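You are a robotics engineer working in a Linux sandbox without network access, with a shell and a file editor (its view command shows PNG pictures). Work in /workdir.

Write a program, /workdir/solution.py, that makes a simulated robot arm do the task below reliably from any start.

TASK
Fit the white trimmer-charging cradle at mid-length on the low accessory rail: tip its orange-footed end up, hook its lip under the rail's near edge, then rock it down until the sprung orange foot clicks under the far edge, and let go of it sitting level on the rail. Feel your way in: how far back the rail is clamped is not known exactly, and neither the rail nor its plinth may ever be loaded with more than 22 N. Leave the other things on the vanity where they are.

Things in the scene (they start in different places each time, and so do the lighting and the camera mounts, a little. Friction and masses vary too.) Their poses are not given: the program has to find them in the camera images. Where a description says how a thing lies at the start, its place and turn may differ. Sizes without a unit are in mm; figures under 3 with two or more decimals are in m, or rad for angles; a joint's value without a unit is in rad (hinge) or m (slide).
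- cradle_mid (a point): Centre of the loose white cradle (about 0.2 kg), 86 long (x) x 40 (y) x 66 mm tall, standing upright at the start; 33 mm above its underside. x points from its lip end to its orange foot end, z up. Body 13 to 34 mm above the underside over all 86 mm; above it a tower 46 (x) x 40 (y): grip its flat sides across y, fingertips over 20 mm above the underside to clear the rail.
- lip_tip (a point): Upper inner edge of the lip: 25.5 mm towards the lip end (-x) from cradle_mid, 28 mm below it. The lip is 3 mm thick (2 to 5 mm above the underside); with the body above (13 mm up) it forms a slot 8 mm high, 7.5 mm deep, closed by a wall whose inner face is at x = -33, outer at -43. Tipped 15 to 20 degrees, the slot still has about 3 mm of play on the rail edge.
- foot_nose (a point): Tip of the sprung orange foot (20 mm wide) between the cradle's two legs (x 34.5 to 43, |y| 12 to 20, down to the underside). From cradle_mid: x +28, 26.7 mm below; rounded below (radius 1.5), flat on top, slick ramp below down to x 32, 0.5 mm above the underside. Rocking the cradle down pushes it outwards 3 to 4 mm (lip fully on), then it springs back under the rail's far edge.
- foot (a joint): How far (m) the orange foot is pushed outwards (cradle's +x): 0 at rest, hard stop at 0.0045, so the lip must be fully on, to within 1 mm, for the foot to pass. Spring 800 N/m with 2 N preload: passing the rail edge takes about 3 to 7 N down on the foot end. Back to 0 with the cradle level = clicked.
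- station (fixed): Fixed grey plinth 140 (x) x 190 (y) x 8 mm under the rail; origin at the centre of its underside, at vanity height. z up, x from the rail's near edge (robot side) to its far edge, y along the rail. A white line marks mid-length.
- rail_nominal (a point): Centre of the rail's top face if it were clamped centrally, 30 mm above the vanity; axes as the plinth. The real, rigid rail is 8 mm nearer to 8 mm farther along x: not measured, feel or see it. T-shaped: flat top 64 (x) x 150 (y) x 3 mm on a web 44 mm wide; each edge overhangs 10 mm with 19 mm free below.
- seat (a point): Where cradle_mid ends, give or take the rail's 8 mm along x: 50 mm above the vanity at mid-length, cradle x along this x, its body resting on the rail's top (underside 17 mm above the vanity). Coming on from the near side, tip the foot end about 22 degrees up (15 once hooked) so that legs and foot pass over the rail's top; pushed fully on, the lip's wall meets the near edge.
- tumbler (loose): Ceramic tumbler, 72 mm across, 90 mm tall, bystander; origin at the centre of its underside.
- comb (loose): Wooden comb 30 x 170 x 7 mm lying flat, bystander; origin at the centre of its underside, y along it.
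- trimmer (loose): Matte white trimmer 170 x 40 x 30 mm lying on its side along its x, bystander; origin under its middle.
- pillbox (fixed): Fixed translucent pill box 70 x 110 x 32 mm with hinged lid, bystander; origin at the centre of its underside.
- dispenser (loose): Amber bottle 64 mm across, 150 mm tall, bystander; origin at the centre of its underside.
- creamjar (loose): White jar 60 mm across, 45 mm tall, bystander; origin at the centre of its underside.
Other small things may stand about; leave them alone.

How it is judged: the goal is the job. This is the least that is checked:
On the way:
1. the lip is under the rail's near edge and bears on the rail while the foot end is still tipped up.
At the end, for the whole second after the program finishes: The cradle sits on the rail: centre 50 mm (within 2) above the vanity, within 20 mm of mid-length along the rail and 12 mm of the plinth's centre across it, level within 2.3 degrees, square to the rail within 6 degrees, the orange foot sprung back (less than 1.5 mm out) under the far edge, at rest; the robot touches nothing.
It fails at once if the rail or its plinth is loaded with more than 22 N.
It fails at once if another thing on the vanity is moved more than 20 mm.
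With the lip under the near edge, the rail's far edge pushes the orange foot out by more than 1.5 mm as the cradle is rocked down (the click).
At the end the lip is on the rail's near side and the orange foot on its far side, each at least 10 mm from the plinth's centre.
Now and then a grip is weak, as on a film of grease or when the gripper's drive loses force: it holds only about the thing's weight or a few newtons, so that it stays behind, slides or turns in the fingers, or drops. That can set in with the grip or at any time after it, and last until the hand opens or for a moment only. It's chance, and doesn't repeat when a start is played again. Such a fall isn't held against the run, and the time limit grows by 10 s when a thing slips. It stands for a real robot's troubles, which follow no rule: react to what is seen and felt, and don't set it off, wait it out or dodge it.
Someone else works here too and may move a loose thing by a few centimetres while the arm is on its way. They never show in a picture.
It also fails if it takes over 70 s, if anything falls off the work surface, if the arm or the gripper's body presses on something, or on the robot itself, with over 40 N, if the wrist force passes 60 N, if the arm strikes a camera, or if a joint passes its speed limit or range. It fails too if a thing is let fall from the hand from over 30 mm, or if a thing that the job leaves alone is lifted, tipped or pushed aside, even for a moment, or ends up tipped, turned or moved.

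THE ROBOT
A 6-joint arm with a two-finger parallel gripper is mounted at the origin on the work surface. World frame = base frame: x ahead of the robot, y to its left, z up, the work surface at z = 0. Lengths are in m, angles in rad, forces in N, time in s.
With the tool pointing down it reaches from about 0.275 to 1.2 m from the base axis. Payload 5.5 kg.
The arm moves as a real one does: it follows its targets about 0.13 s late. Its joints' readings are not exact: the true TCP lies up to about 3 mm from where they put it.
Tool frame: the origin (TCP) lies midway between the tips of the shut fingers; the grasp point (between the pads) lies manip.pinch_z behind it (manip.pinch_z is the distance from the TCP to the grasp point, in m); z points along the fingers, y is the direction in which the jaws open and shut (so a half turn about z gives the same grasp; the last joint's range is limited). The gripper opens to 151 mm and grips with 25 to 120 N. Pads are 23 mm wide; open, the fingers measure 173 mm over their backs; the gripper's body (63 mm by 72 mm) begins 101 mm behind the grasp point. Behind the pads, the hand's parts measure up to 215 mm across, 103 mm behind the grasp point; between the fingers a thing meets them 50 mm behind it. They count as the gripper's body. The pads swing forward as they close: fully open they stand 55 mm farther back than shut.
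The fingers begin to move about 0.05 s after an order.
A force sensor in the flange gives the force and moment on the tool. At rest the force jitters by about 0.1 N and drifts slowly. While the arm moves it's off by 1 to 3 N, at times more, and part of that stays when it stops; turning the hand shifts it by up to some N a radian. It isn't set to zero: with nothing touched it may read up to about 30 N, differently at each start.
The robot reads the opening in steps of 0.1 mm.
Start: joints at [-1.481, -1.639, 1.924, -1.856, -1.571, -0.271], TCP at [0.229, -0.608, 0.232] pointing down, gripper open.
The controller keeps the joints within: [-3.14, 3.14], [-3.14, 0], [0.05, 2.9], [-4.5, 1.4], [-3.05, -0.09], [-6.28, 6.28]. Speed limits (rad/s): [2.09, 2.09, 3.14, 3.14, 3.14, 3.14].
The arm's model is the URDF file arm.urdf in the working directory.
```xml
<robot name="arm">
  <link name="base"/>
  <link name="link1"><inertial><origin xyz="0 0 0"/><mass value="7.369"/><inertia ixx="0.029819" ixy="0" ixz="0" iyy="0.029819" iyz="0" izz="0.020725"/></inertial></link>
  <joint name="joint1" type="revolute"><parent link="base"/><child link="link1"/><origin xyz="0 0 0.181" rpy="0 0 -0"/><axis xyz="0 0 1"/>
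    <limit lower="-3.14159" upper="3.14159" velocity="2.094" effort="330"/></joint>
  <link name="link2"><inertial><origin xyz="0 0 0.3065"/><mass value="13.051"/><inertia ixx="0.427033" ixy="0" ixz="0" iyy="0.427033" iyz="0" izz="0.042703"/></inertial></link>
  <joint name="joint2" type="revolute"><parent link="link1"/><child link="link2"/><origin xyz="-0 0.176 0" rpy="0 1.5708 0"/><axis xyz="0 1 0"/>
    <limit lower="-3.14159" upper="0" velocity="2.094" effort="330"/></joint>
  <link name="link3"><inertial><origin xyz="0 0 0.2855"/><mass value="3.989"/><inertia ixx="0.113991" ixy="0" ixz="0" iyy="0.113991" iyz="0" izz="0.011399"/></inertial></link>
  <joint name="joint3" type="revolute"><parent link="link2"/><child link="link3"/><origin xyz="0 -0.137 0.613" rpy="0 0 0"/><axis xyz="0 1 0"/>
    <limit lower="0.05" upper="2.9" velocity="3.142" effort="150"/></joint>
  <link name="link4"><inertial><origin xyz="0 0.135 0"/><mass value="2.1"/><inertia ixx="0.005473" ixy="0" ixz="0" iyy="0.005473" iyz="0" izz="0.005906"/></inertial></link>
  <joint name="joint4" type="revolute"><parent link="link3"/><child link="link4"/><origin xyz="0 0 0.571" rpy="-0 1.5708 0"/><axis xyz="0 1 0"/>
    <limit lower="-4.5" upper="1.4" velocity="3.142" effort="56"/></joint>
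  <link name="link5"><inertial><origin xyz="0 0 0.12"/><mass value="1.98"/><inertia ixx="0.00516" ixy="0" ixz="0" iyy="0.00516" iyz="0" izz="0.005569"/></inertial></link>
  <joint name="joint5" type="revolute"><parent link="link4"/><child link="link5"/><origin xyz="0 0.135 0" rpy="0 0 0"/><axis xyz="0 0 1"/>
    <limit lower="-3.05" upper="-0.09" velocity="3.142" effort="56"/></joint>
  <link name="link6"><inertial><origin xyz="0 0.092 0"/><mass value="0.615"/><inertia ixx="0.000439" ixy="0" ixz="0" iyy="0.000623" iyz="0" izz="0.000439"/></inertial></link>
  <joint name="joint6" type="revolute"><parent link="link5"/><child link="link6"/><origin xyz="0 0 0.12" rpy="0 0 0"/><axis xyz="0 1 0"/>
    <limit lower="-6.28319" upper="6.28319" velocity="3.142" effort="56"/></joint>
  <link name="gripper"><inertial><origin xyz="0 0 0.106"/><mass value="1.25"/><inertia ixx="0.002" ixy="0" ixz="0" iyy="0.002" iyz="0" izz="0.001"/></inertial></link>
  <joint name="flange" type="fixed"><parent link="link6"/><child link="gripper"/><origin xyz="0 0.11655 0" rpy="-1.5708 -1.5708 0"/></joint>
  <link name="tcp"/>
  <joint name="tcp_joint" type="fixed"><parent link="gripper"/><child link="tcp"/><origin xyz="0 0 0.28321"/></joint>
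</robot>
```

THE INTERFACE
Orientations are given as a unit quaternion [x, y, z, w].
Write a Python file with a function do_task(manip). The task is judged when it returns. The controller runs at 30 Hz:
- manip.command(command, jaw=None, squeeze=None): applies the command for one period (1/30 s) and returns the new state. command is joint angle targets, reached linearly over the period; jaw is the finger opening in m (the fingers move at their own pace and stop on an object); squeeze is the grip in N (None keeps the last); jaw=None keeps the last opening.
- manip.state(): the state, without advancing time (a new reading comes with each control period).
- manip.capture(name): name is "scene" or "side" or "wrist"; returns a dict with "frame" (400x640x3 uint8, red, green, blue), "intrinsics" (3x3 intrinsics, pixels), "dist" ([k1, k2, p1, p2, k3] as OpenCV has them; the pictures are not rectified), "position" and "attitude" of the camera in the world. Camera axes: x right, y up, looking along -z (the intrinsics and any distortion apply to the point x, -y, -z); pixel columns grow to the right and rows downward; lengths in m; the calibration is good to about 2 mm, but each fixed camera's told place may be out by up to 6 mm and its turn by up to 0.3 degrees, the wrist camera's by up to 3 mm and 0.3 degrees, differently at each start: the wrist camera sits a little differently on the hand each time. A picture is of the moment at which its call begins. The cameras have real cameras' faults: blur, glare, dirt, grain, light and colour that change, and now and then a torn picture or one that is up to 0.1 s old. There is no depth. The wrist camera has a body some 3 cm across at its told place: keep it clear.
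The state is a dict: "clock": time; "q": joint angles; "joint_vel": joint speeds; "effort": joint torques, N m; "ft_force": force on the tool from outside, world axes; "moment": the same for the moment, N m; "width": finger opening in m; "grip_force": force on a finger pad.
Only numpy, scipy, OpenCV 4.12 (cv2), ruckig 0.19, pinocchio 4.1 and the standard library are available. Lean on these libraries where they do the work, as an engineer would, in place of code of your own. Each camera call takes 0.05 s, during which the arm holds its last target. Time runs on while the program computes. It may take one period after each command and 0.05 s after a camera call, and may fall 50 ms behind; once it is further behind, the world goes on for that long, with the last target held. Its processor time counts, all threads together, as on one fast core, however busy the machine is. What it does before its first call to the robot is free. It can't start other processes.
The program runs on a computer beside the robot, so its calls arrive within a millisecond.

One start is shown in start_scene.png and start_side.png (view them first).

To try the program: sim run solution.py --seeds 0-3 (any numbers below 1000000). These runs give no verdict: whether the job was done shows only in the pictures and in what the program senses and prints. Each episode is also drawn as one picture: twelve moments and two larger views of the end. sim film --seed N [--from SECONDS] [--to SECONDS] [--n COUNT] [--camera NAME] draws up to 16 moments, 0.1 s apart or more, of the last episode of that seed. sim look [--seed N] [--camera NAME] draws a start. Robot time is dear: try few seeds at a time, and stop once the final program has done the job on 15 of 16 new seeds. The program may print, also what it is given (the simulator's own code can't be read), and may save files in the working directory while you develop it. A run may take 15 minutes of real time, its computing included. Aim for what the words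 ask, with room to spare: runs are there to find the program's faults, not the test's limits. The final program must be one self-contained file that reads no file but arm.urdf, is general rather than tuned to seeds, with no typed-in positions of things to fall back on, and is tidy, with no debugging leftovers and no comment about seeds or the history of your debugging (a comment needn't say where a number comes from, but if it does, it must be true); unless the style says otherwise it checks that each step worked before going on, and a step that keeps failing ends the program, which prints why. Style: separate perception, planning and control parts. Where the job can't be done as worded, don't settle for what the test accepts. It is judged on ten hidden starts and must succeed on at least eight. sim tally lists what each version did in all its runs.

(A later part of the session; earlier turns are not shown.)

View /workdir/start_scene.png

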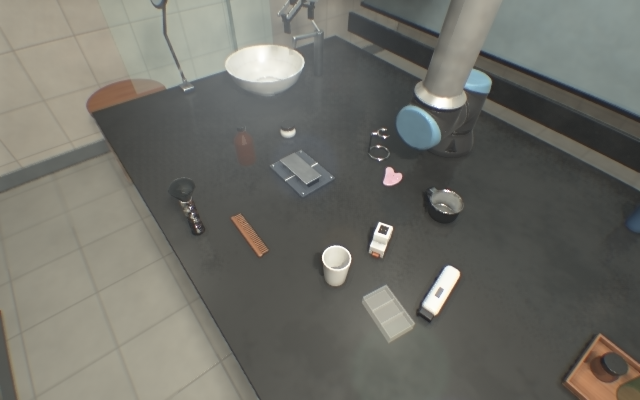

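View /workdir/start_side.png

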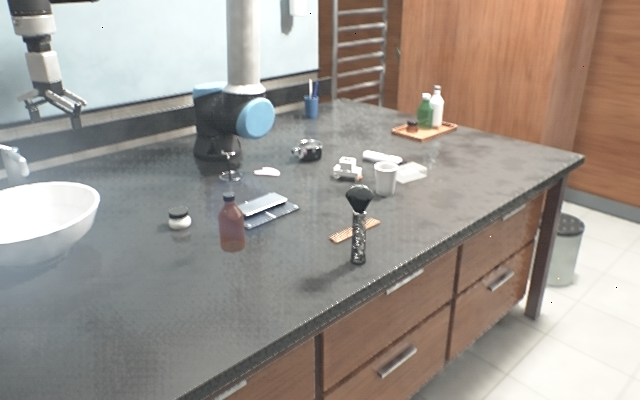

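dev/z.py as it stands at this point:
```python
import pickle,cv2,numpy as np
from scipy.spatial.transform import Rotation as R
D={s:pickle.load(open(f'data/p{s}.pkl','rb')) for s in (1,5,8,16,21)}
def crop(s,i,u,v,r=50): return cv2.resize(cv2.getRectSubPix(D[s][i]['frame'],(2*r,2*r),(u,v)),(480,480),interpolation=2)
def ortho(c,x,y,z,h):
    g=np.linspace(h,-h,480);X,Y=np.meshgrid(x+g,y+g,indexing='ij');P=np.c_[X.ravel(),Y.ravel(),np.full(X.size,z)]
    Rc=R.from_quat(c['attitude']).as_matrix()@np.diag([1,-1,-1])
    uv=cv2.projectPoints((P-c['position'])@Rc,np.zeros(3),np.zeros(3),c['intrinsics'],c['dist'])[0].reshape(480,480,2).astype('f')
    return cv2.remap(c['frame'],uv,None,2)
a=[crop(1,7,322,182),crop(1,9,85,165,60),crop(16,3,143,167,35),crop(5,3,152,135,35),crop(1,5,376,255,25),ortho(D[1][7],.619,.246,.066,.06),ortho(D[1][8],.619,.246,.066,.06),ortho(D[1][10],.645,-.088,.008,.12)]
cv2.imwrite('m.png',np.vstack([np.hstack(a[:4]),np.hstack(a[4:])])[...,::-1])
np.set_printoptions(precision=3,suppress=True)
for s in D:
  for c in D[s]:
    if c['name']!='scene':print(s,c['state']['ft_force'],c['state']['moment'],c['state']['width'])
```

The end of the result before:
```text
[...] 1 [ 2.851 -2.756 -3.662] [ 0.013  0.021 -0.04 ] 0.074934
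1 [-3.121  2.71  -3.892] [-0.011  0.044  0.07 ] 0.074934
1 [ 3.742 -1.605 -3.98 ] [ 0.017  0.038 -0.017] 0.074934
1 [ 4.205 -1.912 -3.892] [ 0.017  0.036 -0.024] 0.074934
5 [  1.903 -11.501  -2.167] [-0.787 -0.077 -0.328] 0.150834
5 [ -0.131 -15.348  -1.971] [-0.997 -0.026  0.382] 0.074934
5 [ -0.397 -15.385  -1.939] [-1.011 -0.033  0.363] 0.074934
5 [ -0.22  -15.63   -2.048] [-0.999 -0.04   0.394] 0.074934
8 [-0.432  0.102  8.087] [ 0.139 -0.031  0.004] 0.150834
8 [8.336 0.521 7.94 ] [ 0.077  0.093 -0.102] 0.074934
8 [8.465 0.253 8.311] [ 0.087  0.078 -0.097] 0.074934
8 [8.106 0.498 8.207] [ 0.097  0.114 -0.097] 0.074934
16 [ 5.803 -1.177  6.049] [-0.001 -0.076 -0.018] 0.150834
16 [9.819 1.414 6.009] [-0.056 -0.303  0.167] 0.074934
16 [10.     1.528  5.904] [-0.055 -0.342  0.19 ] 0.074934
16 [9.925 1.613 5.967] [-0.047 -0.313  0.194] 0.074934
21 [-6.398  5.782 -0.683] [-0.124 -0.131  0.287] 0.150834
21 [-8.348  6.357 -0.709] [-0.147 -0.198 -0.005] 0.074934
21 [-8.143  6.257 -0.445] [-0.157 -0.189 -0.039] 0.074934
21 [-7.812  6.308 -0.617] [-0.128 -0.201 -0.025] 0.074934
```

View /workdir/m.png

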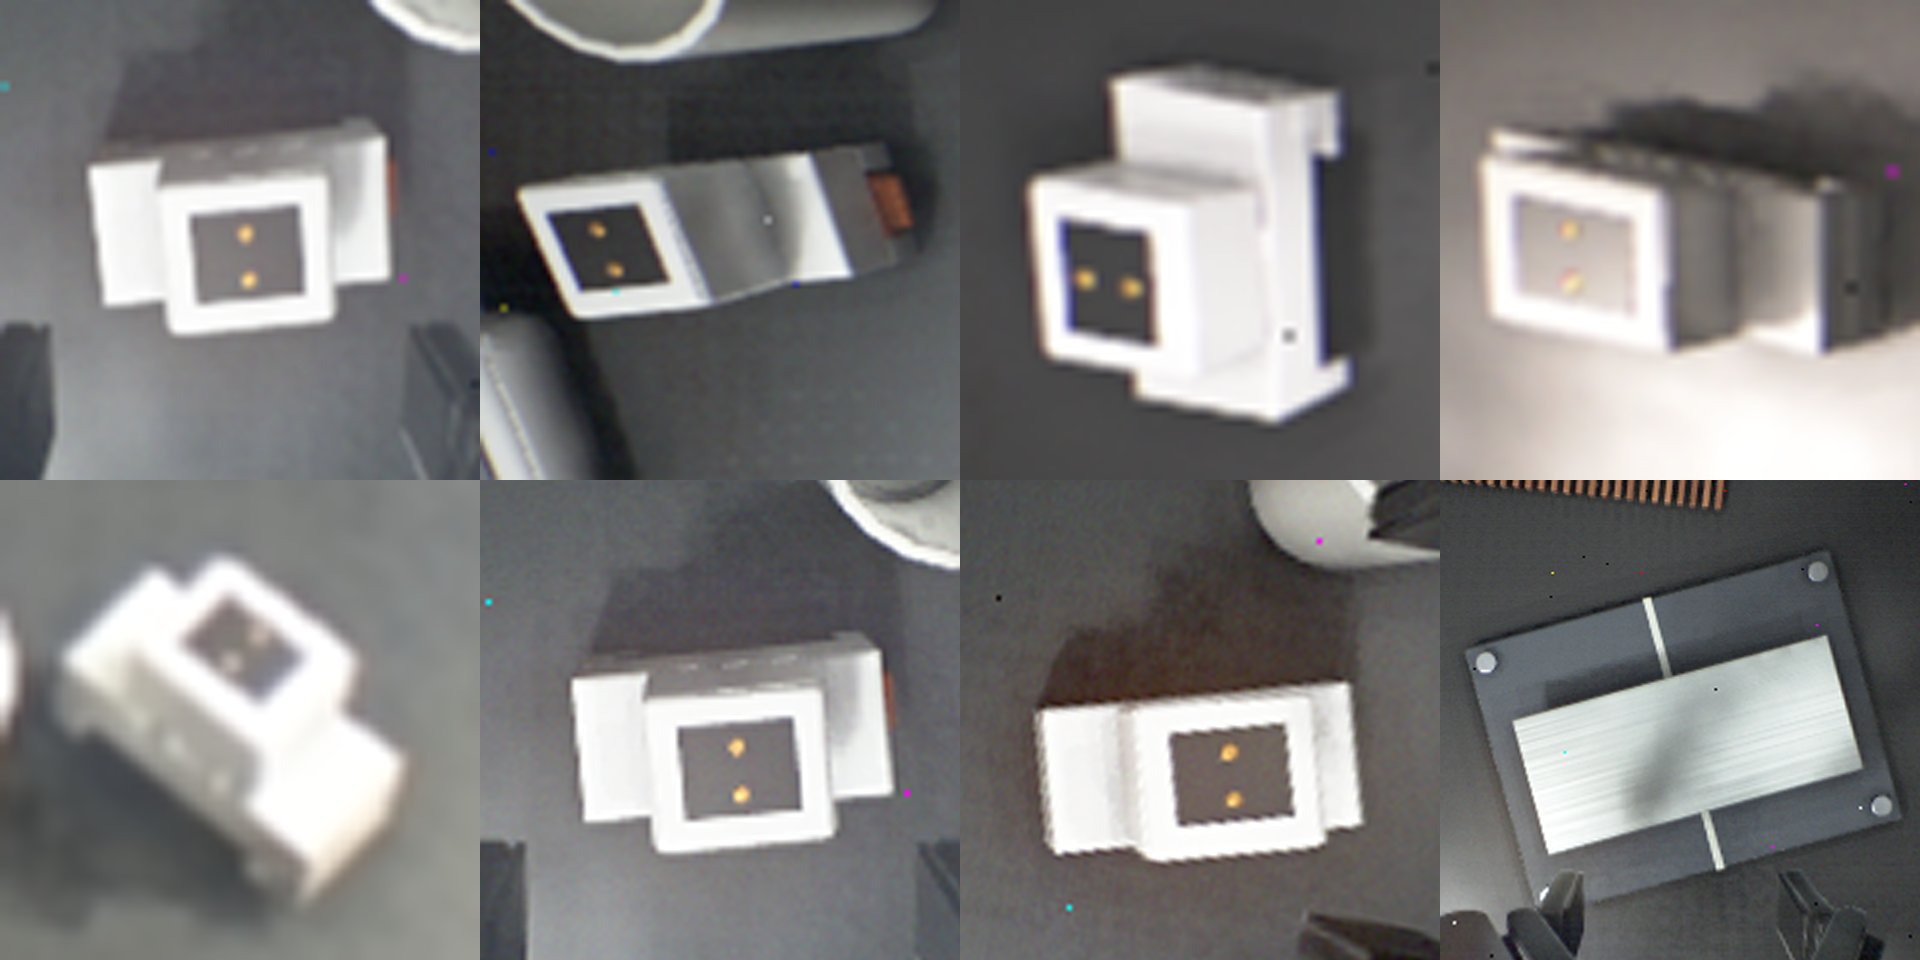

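```bash
cd /workdir; cat > dev/a_head.py <<'E'
"""Hook the trimmer-charging cradle on the accessory rail and click it down.

Perception fits edge models of the rail and the cradle to the camera pictures.
Planning turns their poses into poses for the hand. Control moves the arm and
feels for contact. Job runs the steps, checks each one and retries failed ones.

Poses are 4x4 matrices; units are m, rad, N and s. The cradle's frame is at the
centre of its underside, the rail's at the centre of its top face.
"""
import itertools
from dataclasses import dataclass

import cv2
import numpy as np
import pinocchio as pin
import ruckig
from scipy import ndimage
from scipy.spatial.transform import Rotation

MM = 1e-3
DEG = np.pi / 180
PERIOD = 1 / 30
X, Y, Z, ROLL, PITCH, YAW = range(6)

CRADLE_HEIGHT = 66 * MM
CRADLE_WIDTH = 40 * MM
SLOT_WALL_X = -33 * MM
SLOT_ROOF_Z = 13 * MM
RAIL_HEIGHT = 30 * MM
RAIL_WIDTH = 64 * MM
TUMBLER_RADIUS = 36 * MM


class StepFailed(Exception):
    """A step did not have the result it was checked for."""


def pose(x=0.0, y=0.0, z=0.0, roll=0.0, pitch=0.0, yaw=0.0):
    matrix = np.eye(4)
    matrix[:3, :3] = pin.rpy.rpyToMatrix(float(roll), float(pitch), float(yaw))
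    matrix[:3, 3] = x, y, z
    return matrix


def shifted(frame, offset):
    """The frame moved by an offset given in world axes."""
    return pose(*offset) @ frame


def transform(frame, points):
    return points @ frame[:3, :3].T + frame[:3, 3]


def relative(base, frame):
    """The frame as seen from the base frame."""
    return np.linalg.inv(base) @ frame


def separation(a, b):
    """Distance and angle between two poses."""
    delta = relative(a, b)
    return np.linalg.norm(delta[:3, 3]), np.linalg.norm(pin.log3(delta[:3, :3]))


def heading(frame):
    return np.arctan2(frame[1, 0], frame[0, 0])


def lean(frame):
    """Angle between the frame's z axis and the vertical."""
    return np.arccos(np.clip(frame[2, 2], -1, 1))


E
cat > dev/b_perc.py <<'E'
# ---------------------------------------------------------------- perception

def sample(image, pixels):
    """Bilinear samples at an (n, m, 2) array of pixel positions."""
    return cv2.remap(image, pixels.astype(np.float32), None, cv2.INTER_LINEAR,
                     borderMode=cv2.BORDER_REPLICATE)


class View:
    """One picture with its calibration."""

    def __init__(self, shot):
        frame = np.ascontiguousarray(shot["frame"])
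        median = cv2.medianBlur(frame, 3)
        speckle = cv2.absdiff(frame, median).max(axis=2, keepdims=True) > 45
        self.colour = np.where(speckle, median, frame).astype(np.float32)
        self.grey = cv2.GaussianBlur(cv2.cvtColor(self.colour, cv2.COLOR_RGB2GRAY), (0, 0), 0.7)
        self.intrinsics = np.asarray(shot["intrinsics"], float)
        self.dist = np.asarray(shot["dist"], float)
        self.position = np.asarray(shot["position"], float)
        self.axes = Rotation.from_quat(shot["attitude"]).as_matrix() @ np.diag([1, -1, -1])

    def project(self, points):
        """Pixels of world points, and which of them are in the picture."""
        local = (points - self.position) @ self.axes
        rays = local / np.maximum(local[:, 2:], 1e-6)
        ahead = (local[:, 2] > 0) & (np.hypot(rays[:, 0], rays[:, 1]) < 1.6)
        if self.dist.any():
            pixels = cv2.projectPoints(local, np.zeros(3), np.zeros(3),
                                       self.intrinsics, self.dist)[0][:, 0]
        else:
            pixels = rays @ self.intrinsics[:2].T
        size = np.array(self.grey.shape[::-1])
        return pixels, ahead & ((pixels > 2) & (pixels < size - 3)).all(axis=1)


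def edge_samples(segments):
    """Points 2.5 mm apart along segments given in mm, and their directions."""
    points, directions = [], []
    for start, end in np.asarray(segments, float):
        length = np.linalg.norm(end - start)
        count = max(1, int(length / 2.5))
        points += [start + (end - start) * (i + 1) / (count + 1) for i in range(count)]
        directions += [(end - start) / length] * count
    return np.array(points) * MM, np.array(directions)


def loop(corners):
    return list(zip(corners, corners[1:] + corners[:1]))


def rectangle(half_x, half_y, z):
    return [(half_x, half_y, z), (-half_x, half_y, z), (-half_x, -half_y, z), (half_x, -half_y, z)]


class Shape:
    """Edge model, given in mm.

    top: the edges of the top face, each with its brighter side on its left.
    others: the remaining edges. solids: boxes that can hide edges.
    """

    def __init__(self, top, others=(), solids=()):
        self.top_points, self.top_directions = edge_samples(top)
        self.points, self.directions = edge_samples([*top, *others])
        self.solids = np.array(solids, float).reshape(-1, 2, 3) * MM

    def exposed(self, points, frame, view):
        """Which points, given in the shape's frame, its own solids do not hide."""
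        rays = transform(np.linalg.inv(frame), view.position) - points + 1e-12
        clear = np.ones(len(points), bool)
        for low, high in self.solids:
            a, b = (low + 0.02 * MM - points) / rays, (high - 0.02 * MM - points) / rays
            enter, leave = np.minimum(a, b).max(axis=1), np.maximum(a, b).min(axis=1)
            clear &= (enter > leave) | (leave < 0)
        return clear

    def outline(self, frame, view):
        """The visible edge points, their pixels and the edge normals in the picture."""
        pixels, inside = view.project(transform(frame, self.points))
        along = view.project(transform(frame, self.points + self.directions * MM))[0] - pixels
        length = np.linalg.norm(along, axis=1)
        keep = inside & self.exposed(self.points, frame, view) & (length > 0.3 * length.max())
        return self.points[keep], pixels[keep], along[keep, ::-1] * [1, -1] / length[keep, None]


def cradle_shape():
    profile = [(-43, 0), (-33, 0), (-33, 13), (34.5, 13), (34.5, 0), (43, 0), (43, 34),
               (23, 34), (23, 66), (-23, 66), (-23, 34), (-43, 34)]
    sides = [(a, b) for y in (-20, 20) for a, b in loop([(x, y, z) for x, z in profile])
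             if min(a[2], b[2]) < 66]
    across = [((x, y0, z), (x, y1, z)) for x, z, y0, y1 in
              [(-43, 34, -20, 20), (43, 34, -20, 20), (-43, 0, -20, 20),
               (43, 13, -12, 12), (43, 0, -20, -12), (43, 0, 12, 20)]]
    socket = loop(rectangle(15, 12, 66)[::-1])
    solids = [((-43, -20, 13), (43, 20, 34)), ((-23, -20, 33), (23, 20, 66)),
              ((-43, -20, 0), (-33, 20, 14)), ((34.5, -20, 0), (43, 20, 14))]
    return Shape(loop(rectangle(23, 20, 66)) + socket, sides + across, solids)


def rail_shape():
    """The rail's top, with those lines of the plinth that hold wherever it is clamped."""
    plinth_ends = [((-60, y, -22), (60, y, -22)) for y in (-95, 95)]
    mid_line = [((35 * side, y, -22), (60 * side, y, -22)) for side in (-1, 1) for y in (-2, 2)]
    return Shape(loop(rectangle(32, 75, 0)), plinth_ends + mid_line,
                 [((-32, -75, -3), (32, 75, 0))])


def tumbler_shape():
    angles = np.linspace(0, 2 * np.pi, 60, endpoint=False)
    return Shape(loop([(36 * np.cos(a), 36 * np.sin(a), 90) for a in angles]))


CRADLE, RAIL, TUMBLER = cradle_shape(), rail_shape(), tumbler_shape()


@dataclass
class Sighting:
    frame: np.ndarray
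    support: float


def propose(shape, view, area, height, yaws, count):
    """Level poses at the given height whose top face best matches the picture.

    The picture is warped onto the plane of the top face over area, which is
    (x from, x to, y from, y to), and its gradients are correlated with the outline.
    """
    cell = 2 * MM
    xs, ys = np.meshgrid(np.arange(*area[:2], cell), np.arange(*area[2:], cell))
    zs = np.full(xs.size, height + shape.top_points[0, 2])
    pixels, inside = view.project(np.column_stack([xs.ravel(), ys.ravel(), zs]))
    dy, dx = np.gradient(sample(view.grey, pixels.reshape(*xs.shape, 2)))
    scale = inside.reshape(xs.shape) / (np.hypot(dx, dy) + 5)
    half = int(np.linalg.norm(shape.top_points[:, :2], axis=1).max() / cell) + 2
    scores = []
    for yaw in yaws:
        turn = pose(yaw=yaw)
        cells = np.rint(transform(turn, shape.top_points) / cell).astype(int) + half
        kernel = np.zeros((2 * half + 1, 2 * half + 1, 3), np.float32)
        np.add.at(kernel, (cells[:, 1], cells[:, 0]), transform(turn, shape.top_directions))
        scores.append(cv2.filter2D(dy * scale, -1, kernel[..., 0])
                      - cv2.filter2D(dx * scale, -1, kernel[..., 1]))
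    scores = np.array(scores)
    best = scores.max(axis=0)
    rows, columns = np.nonzero(best == ndimage.maximum_filter(best, 9))
    order = np.argsort(-best[rows, columns])[:count]
    return [pose(xs[r, c], ys[r, c], height, yaw=yaws[scores[:, r, c].argmax()])
            for r, c in zip(rows[order], columns[order])]


def slope(view, pixels, directions):
    """Grey-level gradient per pixel along the given directions."""
    return sample(view.grey, pixels + directions / 2) - sample(view.grey, pixels - directions / 2)


def nearest_edges(view, pixels, normals, reach):
    """Offset along each normal to the best edge within reach, its sign and its quality."""
    step = 0.25
    offsets = np.arange(-reach - step, reach + 1.5 * step, step)
    line = pixels[:, None] + offsets[:, None] * normals[:, None]
    across = slope(view, line, normals[:, None])
    along = slope(view, line, normals[:, None, ::-1] * [1, -1])
    strength = ndimage.gaussian_filter1d(np.abs(across), 1.0, axis=1)
    alignment = across ** 2 / (across ** 2 + along ** 2 + 1e-6)
    quality = (strength / (strength + 4) * alignment ** 4)[:, 1:-1]
    left, middle, right = strength[:, :-2], strength[:, 1:-1], strength[:, 2:]
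    quality *= (middle >= left) & (middle > right)
    pick = np.arange(len(pixels)), (quality * (1 - 0.4 * (offsets[1:-1] / reach) ** 2)).argmax(1)
    curvature = np.maximum((2 * middle - left - right)[pick], 1e-6)
    fraction = np.clip((right - left)[pick] / (2 * curvature), -0.5, 0.5)
    return offsets[1:-1][pick[1]] + fraction * step, np.sign(across[:, 1:-1][pick]), quality[pick]


def support(shape, frame, view, reach=1.0):
    """How much of the shape's outline the picture confirms, from 0 to 1."""
    _, pixels, normals = shape.outline(frame, view)
    if not len(pixels):
        return 0.0
    quality = nearest_edges(view, pixels, normals, reach)[2]
    return quality.sum() / max(len(pixels), len(shape.top_points))


def fit(shape, frame, views, free=(X, Y, YAW), reaches=(4, 3, 2, 1.5, 1.5, 1.5)):
    """Refine the free axes of a pose until the model's edges lie on the pictures' edges.

    One more unknown takes up the amount by which bright areas bleed over their edges.
    """
    axes = np.eye(6)[list(free)] * [MM, MM, MM, DEG, DEG, DEG]
    for reach in reaches:
        rows = []
        for view in views:
            points, pixels, normals = shape.outline(frame, view)
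            if len(points):
                offset, sign, quality = nearest_edges(view, pixels, normals, reach)
                moved = [view.project(transform(frame @ pose(*axis), points))[0] for axis in axes]
                rates = ((np.array(moved) - pixels) * normals).sum(axis=2)
                rows.append(np.column_stack([*rates, sign, offset, quality]))
        if not rows:
            return Sighting(frame, 0.0)
        rows = np.vstack(rows)
        jacobian, offset, quality = rows[:, :-2], rows[:, -2], rows[:, -1]
        damping = np.diag([0.02] * len(axes) + [2.0])
        change = np.zeros(len(damping))
        for _ in range(4):
            misfit = (offset - jacobian @ change) / (0.25 * reach)
            weighted = jacobian.T * quality / (1 + misfit ** 2)
            change = np.linalg.solve(weighted @ jacobian + damping, weighted @ offset)
        frame = frame @ pose(*(change[:-1] @ axes))
    return Sighting(frame, np.mean([support(shape, frame, view) for view in views]))


def search(shape, views, area, height, yaws, free=(X, Y, YAW)):
    """The level pose within the area that the pictures together support best."""
    found = []
    for view in views:
        for guess in propose(shape, view, area, height, yaws, 4):
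            frame = fit(shape, guess, [view], free, (3, 2, 1.5)).frame
            found.append(Sighting(frame, np.mean([support(shape, frame, v, 2.5) for v in views])))
    return max(found, key=lambda sighting: sighting.support)


def orange_at_foot(frame, view):
    """How orange the picture is where the foot should be; 0 if that place is hidden."""
    points = np.array(list(itertools.product((44, 46), (-6, -2, 2, 6), (3, 7, 11)))) * MM
    pixels, inside = view.project(transform(frame, points))
    pixels = pixels[inside & CRADLE.exposed(points, frame, view)]
    if len(pixels) < len(points) / 2:
        return 0.0
    around = np.array(list(itertools.product((-1.5, 0, 1.5), repeat=2)))
    red, green, blue = sample(view.colour, pixels[:, None] + around).T
    return max(0.0, np.percentile((red - np.maximum(green, blue)) / (red + 20), 80))


E
cat > dev/t1.py <<'E'
import pickle,time
exec(open('dev/a_head.py').read()+open('dev/b_perc.py').read())
cv2.setNumThreads(1)
def draw(v,sh,F,r):
    p,px,n=sh.outline(F,v)
    if not len(px): return np.zeros((240,240,3),'u1')
    c=px.mean(0);im=cv2.resize(cv2.getRectSubPix(v.colour.astype('u1'),(2*r,2*r),tuple(c)),(240,240),interpolation=2)
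    for u in (px-c)*120/r+119.5: cv2.circle(im,tuple(np.rint(u).astype(int)),0,(0,255,0))
    return im
if __name__=='__main__':
  rows=[]
  for s in (1,5,8,16,21):
    d=pickle.load(open(f'data/p{s}.pkl','rb'));V=[View(d[i]) for i in (3,0,2)];A=(.3,.9,-.5,.5);row=[]
    for sh,h,yaws,r,fr in((CRADLE,0,np.arange(0,180,10)*DEG,35,(X,Y,YAW)),(RAIL,.03,np.arange(-90,90,5)*DEG,70,(X,Y,YAW)),(TUMBLER,0,[0],50,(X,Y))):
        t=time.process_time();f=search(sh,V[:2],A,h,yaws,fr)
        print(s,f.frame[:2,3].round(4),round(heading(f.frame)/DEG,1),round(f.support,2),[round(float(support(sh,f.frame,v,2.5)),2) for v in V],round(time.process_time()-t,2))
        if sh is CRADLE: print('   orange',[[round(float(orange_at_foot(f.frame@pose(yaw=a),v)),2) for v in V] for a in (0,np.pi)])
        row+=[draw(v,sh,f.frame,r) for v in V[:3 if sh is CRADLE else 2]]
    rows.append(np.hstack(row))
  cv2.imwrite('m.png',np.vstack(rows)[...,::-1])
  d=pickle.load(open(f'data/p1.pkl','rb'))
  for sh,h,I in((CRADLE,0,(3,4,7,8,9)),(RAIL,.03,(3,4,7,9,10))):
   for i in I:
    v=View(d[i]);f=fit(sh,search(sh,[v],A,h,np.arange(-90,90,5)*DEG).frame,[v]);g=fit(sh,f.frame,[v],range(6));print(i,f.frame[:3,3].round(4),round(heading(f.frame)/DEG,2),round(f.support,2),g.frame[:3,3].round(4),round(lean(g.frame)/DEG,1))
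E
python3 dev/t1.py
```

View /workdir/m.png

```text
1 [0.6086 0.2396] 95.1 0.73 [0.82, 0.64, 0.25] 1.38
   orange [[0.0, 0.07, 0.0], [0.38, 0.0, 0.18]]
1 [ 0.6357 -0.0909] 15.4 0.82 [0.85, 0.79, 0.36] 1.61
1 [0.6971 0.1894] 0.0 0.89 [0.91, 0.86, 0.46] 0.47
5 [0.573  0.1626] 79.3 0.65 [0.7, 0.6, 0.28] 1.31
   orange [[0.0, 0.27, 0.0], [0.04, 0.0, 0.01]]
5 [ 0.5761 -0.1093] -7.7 0.8 [0.84, 0.76, 0.48] 1.63
5 [0.7374 0.2081] 0.0 0.63 [0.52, 0.75, 0.22] 0.47
8 [0.4165 0.2887] 72.9 0.72 [0.76, 0.67, 0.6] 1.3
   orange [[0.0, 0.29, 0.0], [0.02, 0.0, 0.0]]
8 [ 0.6675 -0.1822] 9.5 0.83 [0.87, 0.78, 0.77] 1.63
8 [0.7328 0.1762] 0.0 0.66 [0.53, 0.8, 0.3] 0.45
16 [0.5135 0.1889] 170.8 0.64 [0.73, 0.56, 0.36] 1.31
   orange [[0.0, 0.0, 0.0], [0.02, 0.0, 0.02]]
16 [ 0.6101 -0.1213] -5.5 0.69 [0.87, 0.51, 0.45] 1.62
16 [0.7533 0.1954] 0.0 0.55 [0.23, 0.86, 0.28] 0.44
21 [0.529  0.0614] 85.3 0.72 [0.76, 0.69, 0.52] 1.26
   orange [[0.0, 0.03, 0.0], [0.44, 0.0, 0.23]]
21 [ 0.6944 -0.0845] -14.2 0.81 [0.87, 0.75, 0.82] 1.67
21 [0.7526 0.1525] 0.0 0.63 [0.4, 0.86, 0.65] 0.43
3 [0.6086 0.2398 0.    ] -84.88 0.77 [ 0.6094  0.2469 -0.0083] 1.1
4 [0.6074 0.2409 0.    ] -84.55 0.81 [ 0.608  0.242 -0.003] 0.8
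7 [0.6067 0.2412 0.    ] -84.62 0.75 [ 0.6063  0.2411 -0.0018] 0.1
8 [0.6052 0.2382 0.    ] -84.65 0.77 [ 0.6049  0.2372 -0.0019] 0.7
9 [0.6086 0.2406 0.    ] -84.29 0.78 [ 0.6077  0.2452 -0.0045] 0.3
3 [ 0.6357 -0.0909  0.03  ] 15.4 0.85 [ 0.6361 -0.0908  0.0263] 0.6
4 [ 0.6346 -0.0905  0.03  ] 15.28 0.79 [ 0.6351 -0.093   0.025 ] 1.1
7 [ 0.6339 -0.09    0.03  ] 15.22 0.83 [ 0.6346 -0.0855  0.0342] 0.3
9 [ 0.6353 -0.0906  0.03  ] 15.32 0.84 [ 0.6352 -0.0909  0.0284] 0.5
10 [ 0.6353 -0.0906  0.03  ] 15.3 0.85 [ 0.6352 -0.0907  0.0289] 0.3
```

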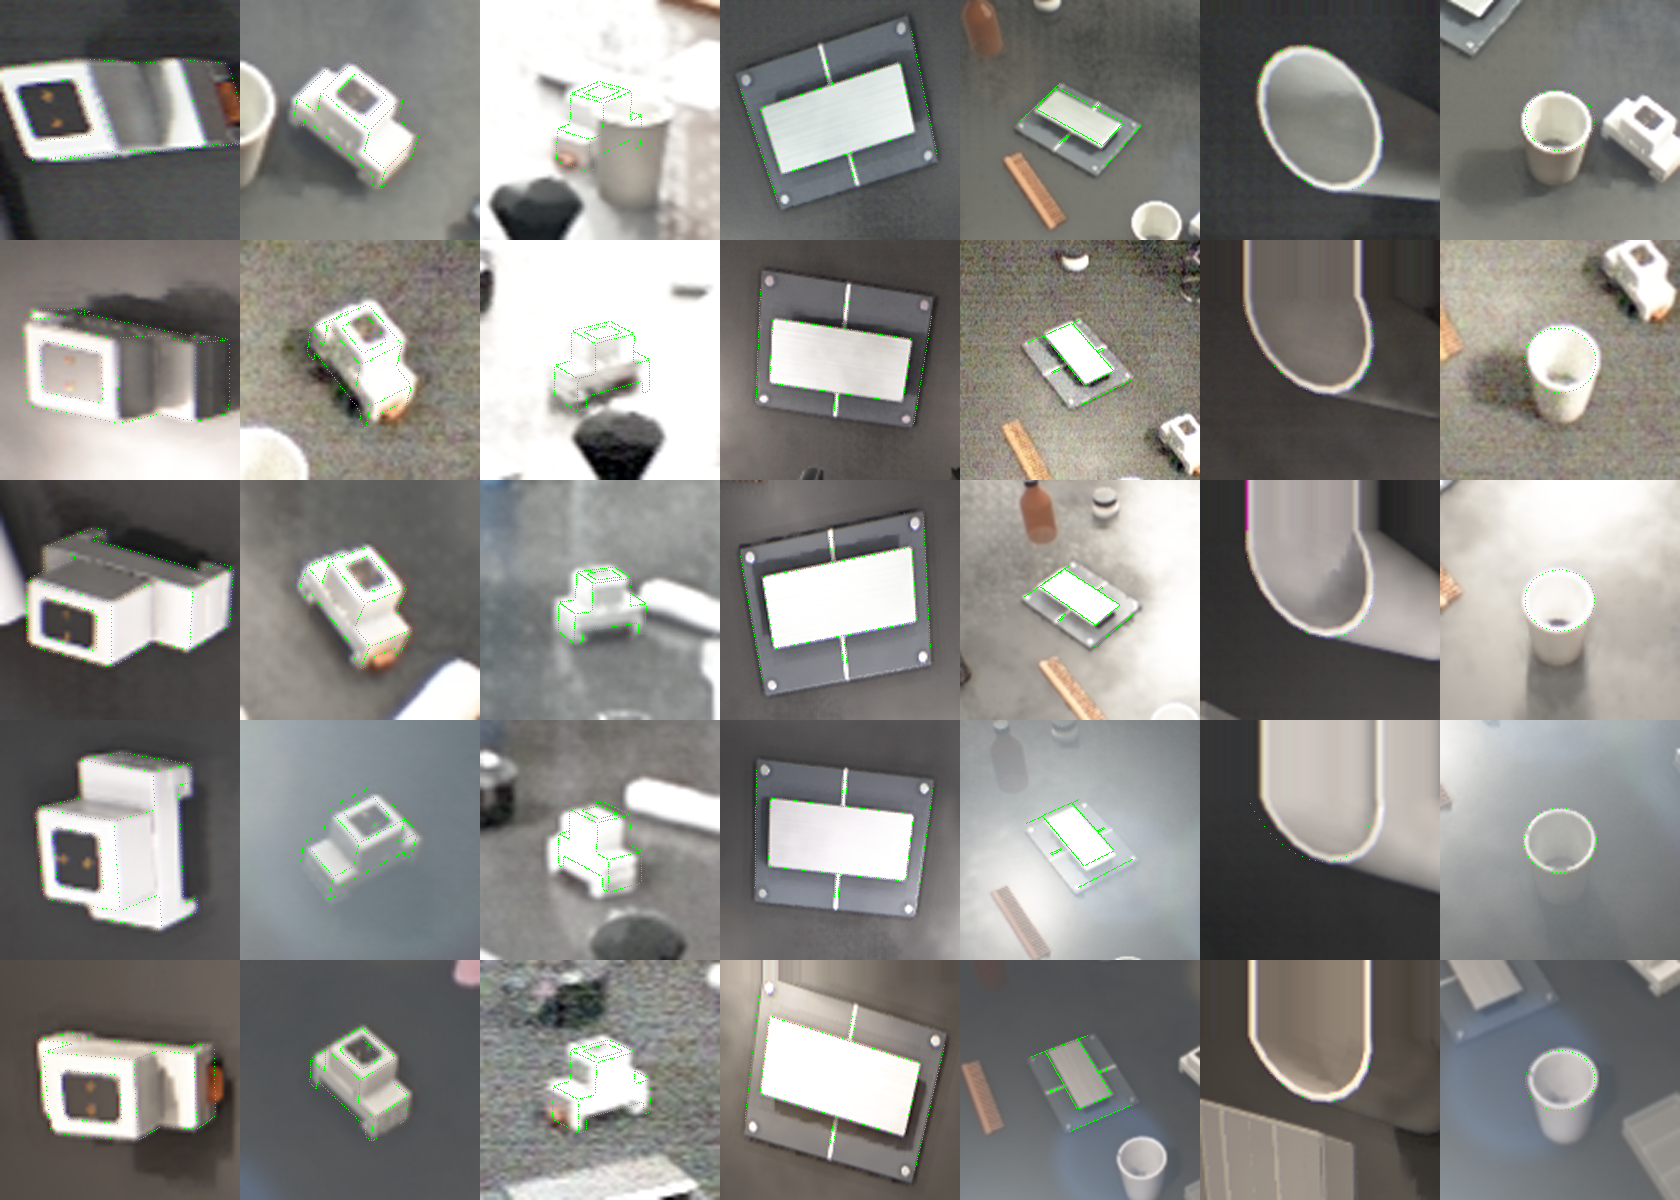

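```bash
cd /workdir; python3 - <<'E'
s=open('dev/b_perc.py').read()
a=s.index("    cell = 2 * MM\n");b=s.index("    half = int(")
s=s[:a]+'''    cell = 2.5 * MM
    xs, ys = np.arange(*area[:2], cell), np.arange(*area[2:], cell)
    plan, inside = view.plan((xs[0], ys[0], height + shape.top_points[0, 2]), cell,
                             (len(xs), len(ys)))
    dy, dx = np.gradient(plan)
    dy, dx = np.array([dy, dx]) * inside / (np.hypot(dx, dy) + 5)
'''+s[b:]
s=s.replace('''        scores.append(cv2.filter2D(dy * scale, -1, kernel[..., 0])
                      - cv2.filter2D(dx * scale, -1, kernel[..., 1]))''','''        scores.append(cv2.filter2D(dy, -1, kernel[..., 0]) - cv2.filter2D(dx, -1, kernel[..., 1]))''')
s=s.replace("pose(xs[r, c], ys[r, c],","pose(xs[c], ys[r],")
s=s.replace('''

def edge_samples''','''
    def plan(self, corner, cell, size):
        """The picture warped onto a level grid, and which of the cells it covers."""
        to_camera = self.axes.T @ np.column_stack([(cell, 0, 0), (0, cell, 0),
                                                   corner - self.position])
        pixels = cv2.initUndistortRectifyMap(self.intrinsics, self.dist, np.linalg.inv(to_camera),
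                                             np.eye(3), size, cv2.CV_32FC2)[0]
        return sample(self.grey, pixels), self.contains(pixels)

    def contains(self, pixels):
        return ((pixels > 2) & (pixels < np.array(self.grey.shape[::-1]) - 3)).all(axis=-1)


def edge_samples''',1)
s=s.replace('''        size = np.array(self.grey.shape[::-1])
        return pixels, ahead & ((pixels > 2) & (pixels < size - 3)).all(axis=1)''','''        return pixels, ahead & self.contains(pixels)''')
open('dev/b_perc.py','w').write(s)
E
python3 dev/t1.py | head -20
cat > dev/c_plan.py <<'E'
# ------------------------------------------------------------------ planning

WORK_AREA = (0.33, 0.87, -0.45, 0.5)
HAND_DOWN = pose(roll=np.pi)
# The hand in the cradle's frame: jaws across the tower, wrist camera over the foot end.
GRASP = pose(z=29 * MM) @ HAND_DOWN
JAW_CLEAR = CRADLE_WIDTH + 15 * MM
HOOK_TILT = 19 * DEG
# Where along the cradle the rail's edge first meets the body: far enough out for the
# lip to pass the edge, not so far that the lip end comes down on the plinth.
LANDING_X = -20 * MM
CARRY_HEIGHT = RAIL_HEIGHT + 14 * MM


def survey_poses():
    """Hand poses from which the wrist camera looks straight down on the work area."""
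    return [pose(0.40, y, 0.28, pitch=-18 * DEG) @ HAND_DOWN for y in (0.0, 0.18, -0.18)]


def look_pose(frame):
    """Hand pose for a close look. It is the same over the rail and over the cradle, so that
    an error in the camera's mount shifts both alike."""
    return pose(*frame[:2, 3], 0.13, yaw=heading(frame)) @ HAND_DOWN


def area_around(frame, radius):
    x, y = frame[:2, 3]
    return x - radius, x + radius, y - radius, y + radius


def tipped_on_edge(rail, tilt, edge_x, gap):
    """Cradle pose, foot end up, with the rail's near edge at edge_x and gap below the body."""
    return rail @ pose(x=-RAIL_WIDTH / 2, pitch=-tilt) @ pose(x=-edge_x, z=gap - SLOT_ROOF_Z)


E
cat > dev/d_ctrl.py <<'E'
# ------------------------------------------------------------------- control

class Kinematics:
    def __init__(self):
        self.model = pin.buildModelFromUrdf("arm.urdf")
        self.data = self.model.createData()
        self.tcp = self.model.getFrameId("tcp")

    def forward(self, q):
        pin.framesForwardKinematics(self.model, self.data, np.asarray(q, float))
        return self.data.oMf[self.tcp].homogeneous.copy()

    def inverse(self, goal, start, unwind=False):
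        """Joint angles near start for a hand pose; unwind centres the last joint."""
        q = start.copy()
        for _ in range(100):
            now = self.forward(q)
            error = np.r_[goal[:3, 3] - now[:3, 3], pin.log3(goal[:3, :3] @ now[:3, :3].T)]
            if np.abs(error).max() < 1e-7:
                break
            jacobian = pin.computeFrameJacobian(self.model, self.data, q, self.tcp,
                                                pin.LOCAL_WORLD_ALIGNED)
            step = np.linalg.solve(jacobian, error)
            q += step * min(1.0, 0.3 / np.abs(step).max())
        else:
            raise StepFailed("a pose is out of the arm's reach")
        if unwind:
            q[5] = (q[5] + np.pi) % (2 * np.pi) - np.pi
        if (q < self.model.lowerPositionLimit).any() or (q > self.model.upperPositionLimit).any():
            raise StepFailed("a pose is outside the joints' range")
        return q


def progress(cruise_time, ramp_time):
    """A smooth rise from 0 to 1, one value per period."""
    speed = 1 / max(cruise_time, 0.05)
    limits = ruckig.InputParameter(1)
    limits.current_position, limits.target_position = [0.0], [1.0]
    limits.max_velocity = [speed]
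    limits.max_acceleration = [speed / ramp_time]
    limits.max_jerk = [2 * speed / ramp_time ** 2]
    path = ruckig.Trajectory(1)
    ruckig.Ruckig(1).calculate(limits, path)
    times = np.linspace(0, path.duration, int(path.duration / PERIOD) + 2)[1:]
    return [path.at_time(t)[0][0] for t in times]


E
cat > dev/exp.py <<'E'
class Arm:
    def __init__(s,m):
        s.k=Kinematics();s.m=m;s.state=m.state();s.q=np.array(s.state['q']);s.target=s.k.forward(s.q);s.zero=0
    def step(s,T,**kw):
        s.q=s.k.inverse(T,s.q);s.target=T;s.state=s.m.command(s.q,**kw)
    def wait(s,n,**kw):
        for _ in range(n): s.step(s.target,**kw)
    def move(s,G,v=.5):
        q0=s.q;q1=s.k.inverse(G,q0,True);p0=s.target[:3,3].copy();d=G[:3,3]-p0
        for u in progress(max(np.linalg.norm(d)/v,(np.abs(q1-q0)/s.k.model.velocityLimit/.55).max()),.3):
            T=s.k.forward(q0+u*(q1-q0));T[:3,3]=p0+u*d;s.step(T)
        s.wait(10)
    def tare(s):
        f=[]
        for _ in range(8): s.wait(1);f.append(s.state['ft_force'])
        s.zero=np.mean(f,0)
    def creep(s,d,L,v,F):
        for i in range(int(L/v*30)):
            s.step(shifted(s.target,d*v/30))
            if -(s.state['ft_force']-s.zero)@d>F: print('contact',i*v/30);break
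        s.wait(12)
def do_task(m):
    cv2.setNumThreads(1);a=Arm(m);W=lambda n='wrist':View(m.capture(n))
    sc=W('scene');a.move(survey_poses()[0]);V=[W(),sc];a.wait(1,jaw=JAW_CLEAR)
    c=search(CRADLE,V,WORK_AREA,0,np.arange(0,180,15)*DEG).frame;r=search(RAIL,V,WORK_AREA,.03,np.arange(-60,61,5)*DEG).frame
    a.move(look_pose(r));V.append(W());f=fit(RAIL,r,V[-1:]);r=f.frame;print(f.support)
    c=max((c,c@pose(yaw=np.pi)),key=lambda c:sum(orange_at_foot(c,v) for v in V))
    a.move(look_pose(c));v=W();f=fit(CRADLE,search(CRADLE,[v],area_around(c,.1),0,heading(c)+np.arange(-30,31,10)*DEG).frame,[v]);c=f.frame;print(f.support,orange_at_foot(c,v),c[:3,3])
    a.move(c@GRASP,.15);m.mark('close');a.wait(30,jaw=.02,squeeze=70);v=W();f=fit(CRADLE,c,[v]);print(f.support,f.frame[:3,3],orange_at_foot(f.frame,v))
    def ih():
        H=a.k.forward(a.state['q']);f=fit(CRADLE,H@np.linalg.inv(GRASP),[W()],(X,Y,Z,PITCH));D=GRASP@relative(H,f.frame);print('inhand',D[:3,3]*1e3,pin.log3(D[:3,:3])/DEG,f.support)
    ih();m.mark('lift');a.move(shifted(a.target,(0,0,CARRY_HEIGHT)),.15);ih()
    a.move(r@pose(z=.014)@GRASP,.2);ih();m.mark('tilt');a.tare();C=tipped_on_edge(r,HOOK_TILT,LANDING_X,.025);a.move(C@GRASP,.1);ih()
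    a.move(tipped_on_edge(r,HOOK_TILT,LANDING_X,.006)@GRASP,.03);m.mark('down');a.tare();x,z=C[:3,0],C[:3,2]
    a.creep(-z,.012,.003,3);m.mark('back');a.move(shifted(a.target,z*.0015),.02);m.mark('in');a.creep(x,.018,.003,3);a.move(shifted(a.target,-x*.0007),.02)
    m.mark('up');a.creep(z,.005,.003,3);a.move(shifted(a.target,-z*.002),.02);ih()
    m.mark('rock');P=a.target@np.linalg.inv(GRASP)@pose(x=-.033,z=.0095);L=relative(P,a.target)
    for u in progress(3,.3):
        a.step(P@pose(pitch=u*HOOK_TILT)@L)
        if np.linalg.norm(a.state['ft_force']-a.zero)>14: print('stop',u);break
    a.wait(10);ih();m.mark('seat');a.tare();a.creep(np.array([0,0,-1.]),.004,.003,4);m.mark('open');a.wait(20,jaw=JAW_CLEAR);a.move(look_pose(r),.15);W()
E
cat > dev/rec.py <<'E'

_do = do_task
def do_task(manip):
    import pickle, os
    np.set_printoptions(precision=4, suppress=True)
    class Rec:
        pinch_z = manip.pinch_z; log = []; shots = []; tag = ''
        def mark(s, t): s.tag = t
        def state(s): return manip.state()
        def command(s, q, **k):
            st = manip.command(q, **k); s.log.append((s.tag, np.array(q), st)); return st
        def capture(s, n):
            c = manip.capture(n); s.shots.append(dict(c, name=n, tag=s.tag, state=manip.state())); return c
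    r = Rec()
    if 'Job' in globals():
        def wrap(n, f):
            def g(*a, **k):
                old = r.tag; r.tag = n
                try: return f(*a, **k)
                finally: r.tag = old
            return g
        for n, f in list(vars(Job).items()):
            if callable(f) and n[0] != '_': setattr(Job, n, wrap(n, f))
    try: _do(r)
    finally:
        name = 'data/r%d.pkl' % (int(r.shots[0]['position'].sum() * 1e6) % 10000)
        pickle.dump((r.log, r.shots), open(name, 'wb')); print(name)
E
cat > dev/plot.py <<'E'
import sys,pickle
exec(''.join(open(f'dev/{n}.py').read() for n in('a_head','b_perc','c_plan','d_ctrl')))
k=Kinematics();out=[]
for name in sys.argv[2:]:
    log,sh=pickle.load(open(f'data/{name}.pkl','rb'));i0=[l[0] for l in log].index(sys.argv[1]);log=log[i0:]
    t=np.array([l[2]['clock'] for l in log]);F=np.array([l[2]['ft_force'] for l in log]);M=np.array([l[2]['moment'] for l in log])
    T=np.array([k.forward(l[2]['q']) for l in log]);C=np.array([k.forward(l[1]) for l in log]);Rz=pose(yaw=heading(T[-1]))[:3,:3]
    P=[('F',(F-F[:5].mean(0))@Rz,16,2),('M',(M-M[:5].mean(0))@Rz,3,.5),('cmd-act mm',(C-T)[:,:3,3]@Rz*1e3,2,.5)]
    for nm,D,lim,g in P if len(sys.argv)==3 else P[:1]:
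        im=np.full((320,1800,3),255,'u1');x=(t-t[0])/(t[-1]-t[0])*1799
        for v in np.arange(-lim,lim,g): y=int(160-v/lim*160);im[y%320]=150 if v==0 else 225;cv2.putText(im,str(v),(0,y),0,.35,0)
        for v in range(int(t[0])+1,int(t[-1])+1): u=int(np.interp(v,t,x));im[:,u]=225;cv2.putText(im,str(v),(u,315),0,.4,0)
        for i in range(1,len(t)):
            if log[i][0]!=log[i-1][0]: im[:,int(x[i])]=0;cv2.putText(im,log[i][0],(int(x[i]),15+i%3*12),0,.45,0)
        for j,c in enumerate(((0,0,255),(0,160,0),(255,0,0))): cv2.polylines(im,[np.c_[x,160-D[:,j]/lim*160].astype('i4')],False,c)
        if nm=='F': cv2.polylines(im,[np.c_[x,320-np.array([lean(a) for a in T])/DEG*5].astype('i4')],False,(200,0,200))
        cv2.putText(im,nm+' '+name,(40,60),0,.6,0);out.append(im)
cv2.imwrite('m.png',np.vstack(out))
E
cat dev/{a_head,b_perc,c_plan,d_ctrl,exp,rec}.py > dev/run.py; sim run dev/run.py --seeds 5
```

```text
1 [0.6086 0.2396] 95.1 0.73 [0.82, 0.64, 0.25] 0.46
   orange [[0.0, 0.07, 0.0], [0.38, 0.0, 0.18]]
1 [ 0.6357 -0.0909] 15.4 0.82 [0.85, 0.79, 0.36] 0.72
1 [0.6971 0.1894] 0.0 0.89 [0.91, 0.86, 0.46] 0.06
5 [0.573  0.1626] 79.3 0.65 [0.7, 0.6, 0.28] 0.46
   orange [[0.0, 0.27, 0.0], [0.04, 0.0, 0.01]]
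5 [ 0.5761 -0.1093] -7.7 0.8 [0.84, 0.76, 0.48] 0.67
5 [0.7374 0.2081] 0.0 0.64 [0.52, 0.77, 0.22] 0.06
8 [0.4165 0.2887] 72.9 0.72 [0.76, 0.67, 0.6] 0.45
   orange [[0.0, 0.29, 0.0], [0.02, 0.0, 0.0]]
8 [ 0.6675 -0.1822] 9.5 0.83 [0.87, 0.78, 0.77] 0.66
8 [0.7328 0.1762] 0.0 0.66 [0.53, 0.8, 0.3] 0.05
16 [0.5135 0.1889] 170.8 0.64 [0.73, 0.56, 0.36] 0.43
   orange [[0.0, 0.0, 0.0], [0.02, 0.0, 0.02]]
16 [ 0.6101 -0.1213] -5.5 0.69 [0.87, 0.51, 0.46] 0.62
16 [0.7533 0.1954] 0.0 0.54 [0.21, 0.86, 0.28] 0.05
21 [0.529  0.0614] 85.3 0.73 [0.76, 0.69, 0.52] 0.44
   orange [[0.0, 0.03, 0.0], [0.44, 0.0, 0.23]]
21 [ 0.6944 -0.0845] -14.2 0.81 [0.87, 0.75, 0.82] 0.66
21 [0.7526 0.1525] 0.0 0.63 [0.4, 0.86, 0.65] 0.05
seed 5: ran (34.58 s, 0.64 s of it while the program computed)
  peaks (forces smoothed over 0.04 s; joint_speed as a share of its limit): {'wrist_N': 12.35, 'joint_speed': 0.55}
  printed:
    0.7245568
    0.74577475 0.42311105 [0.5681 0.1692 0.    ]
    0.65161055 [0.5686 0.1692 0.    ] 0.44297084
    inhand [-1.2013 -0.4503 -3.7285] [ 0.     -0.5972  0.    ] 0.6044206
    inhand [-0.8292 -0.4622 -4.2262] [-0.      0.0547 -0.    ] 0.60804534
    inhand [-1.2174 -0.6773 -2.5237] [-0.      0.0477  0.    ] 0.5749585
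    inhand [-0.3657 -0.5774 -1.2346] [-0.     -0.1912 -0.    ] 0.5740352
    contact 0.0047
    contact 0.013800000000000002
    contact 0.0024000000000000002
    inhand [-0.9499 -0.5734 -2.0154] [-0.      0.1549 -0.    ] 0.57401645
    inhand [-1.4181 -0.6623 -2.7996] [-0.      0.1524 -0.    ] 0.6026711
    contact 0.0029000000000000002
    data/r9641.pkl
seed 5 drawn, picture: /workdir/pics/film_7_5.png
1 run
```

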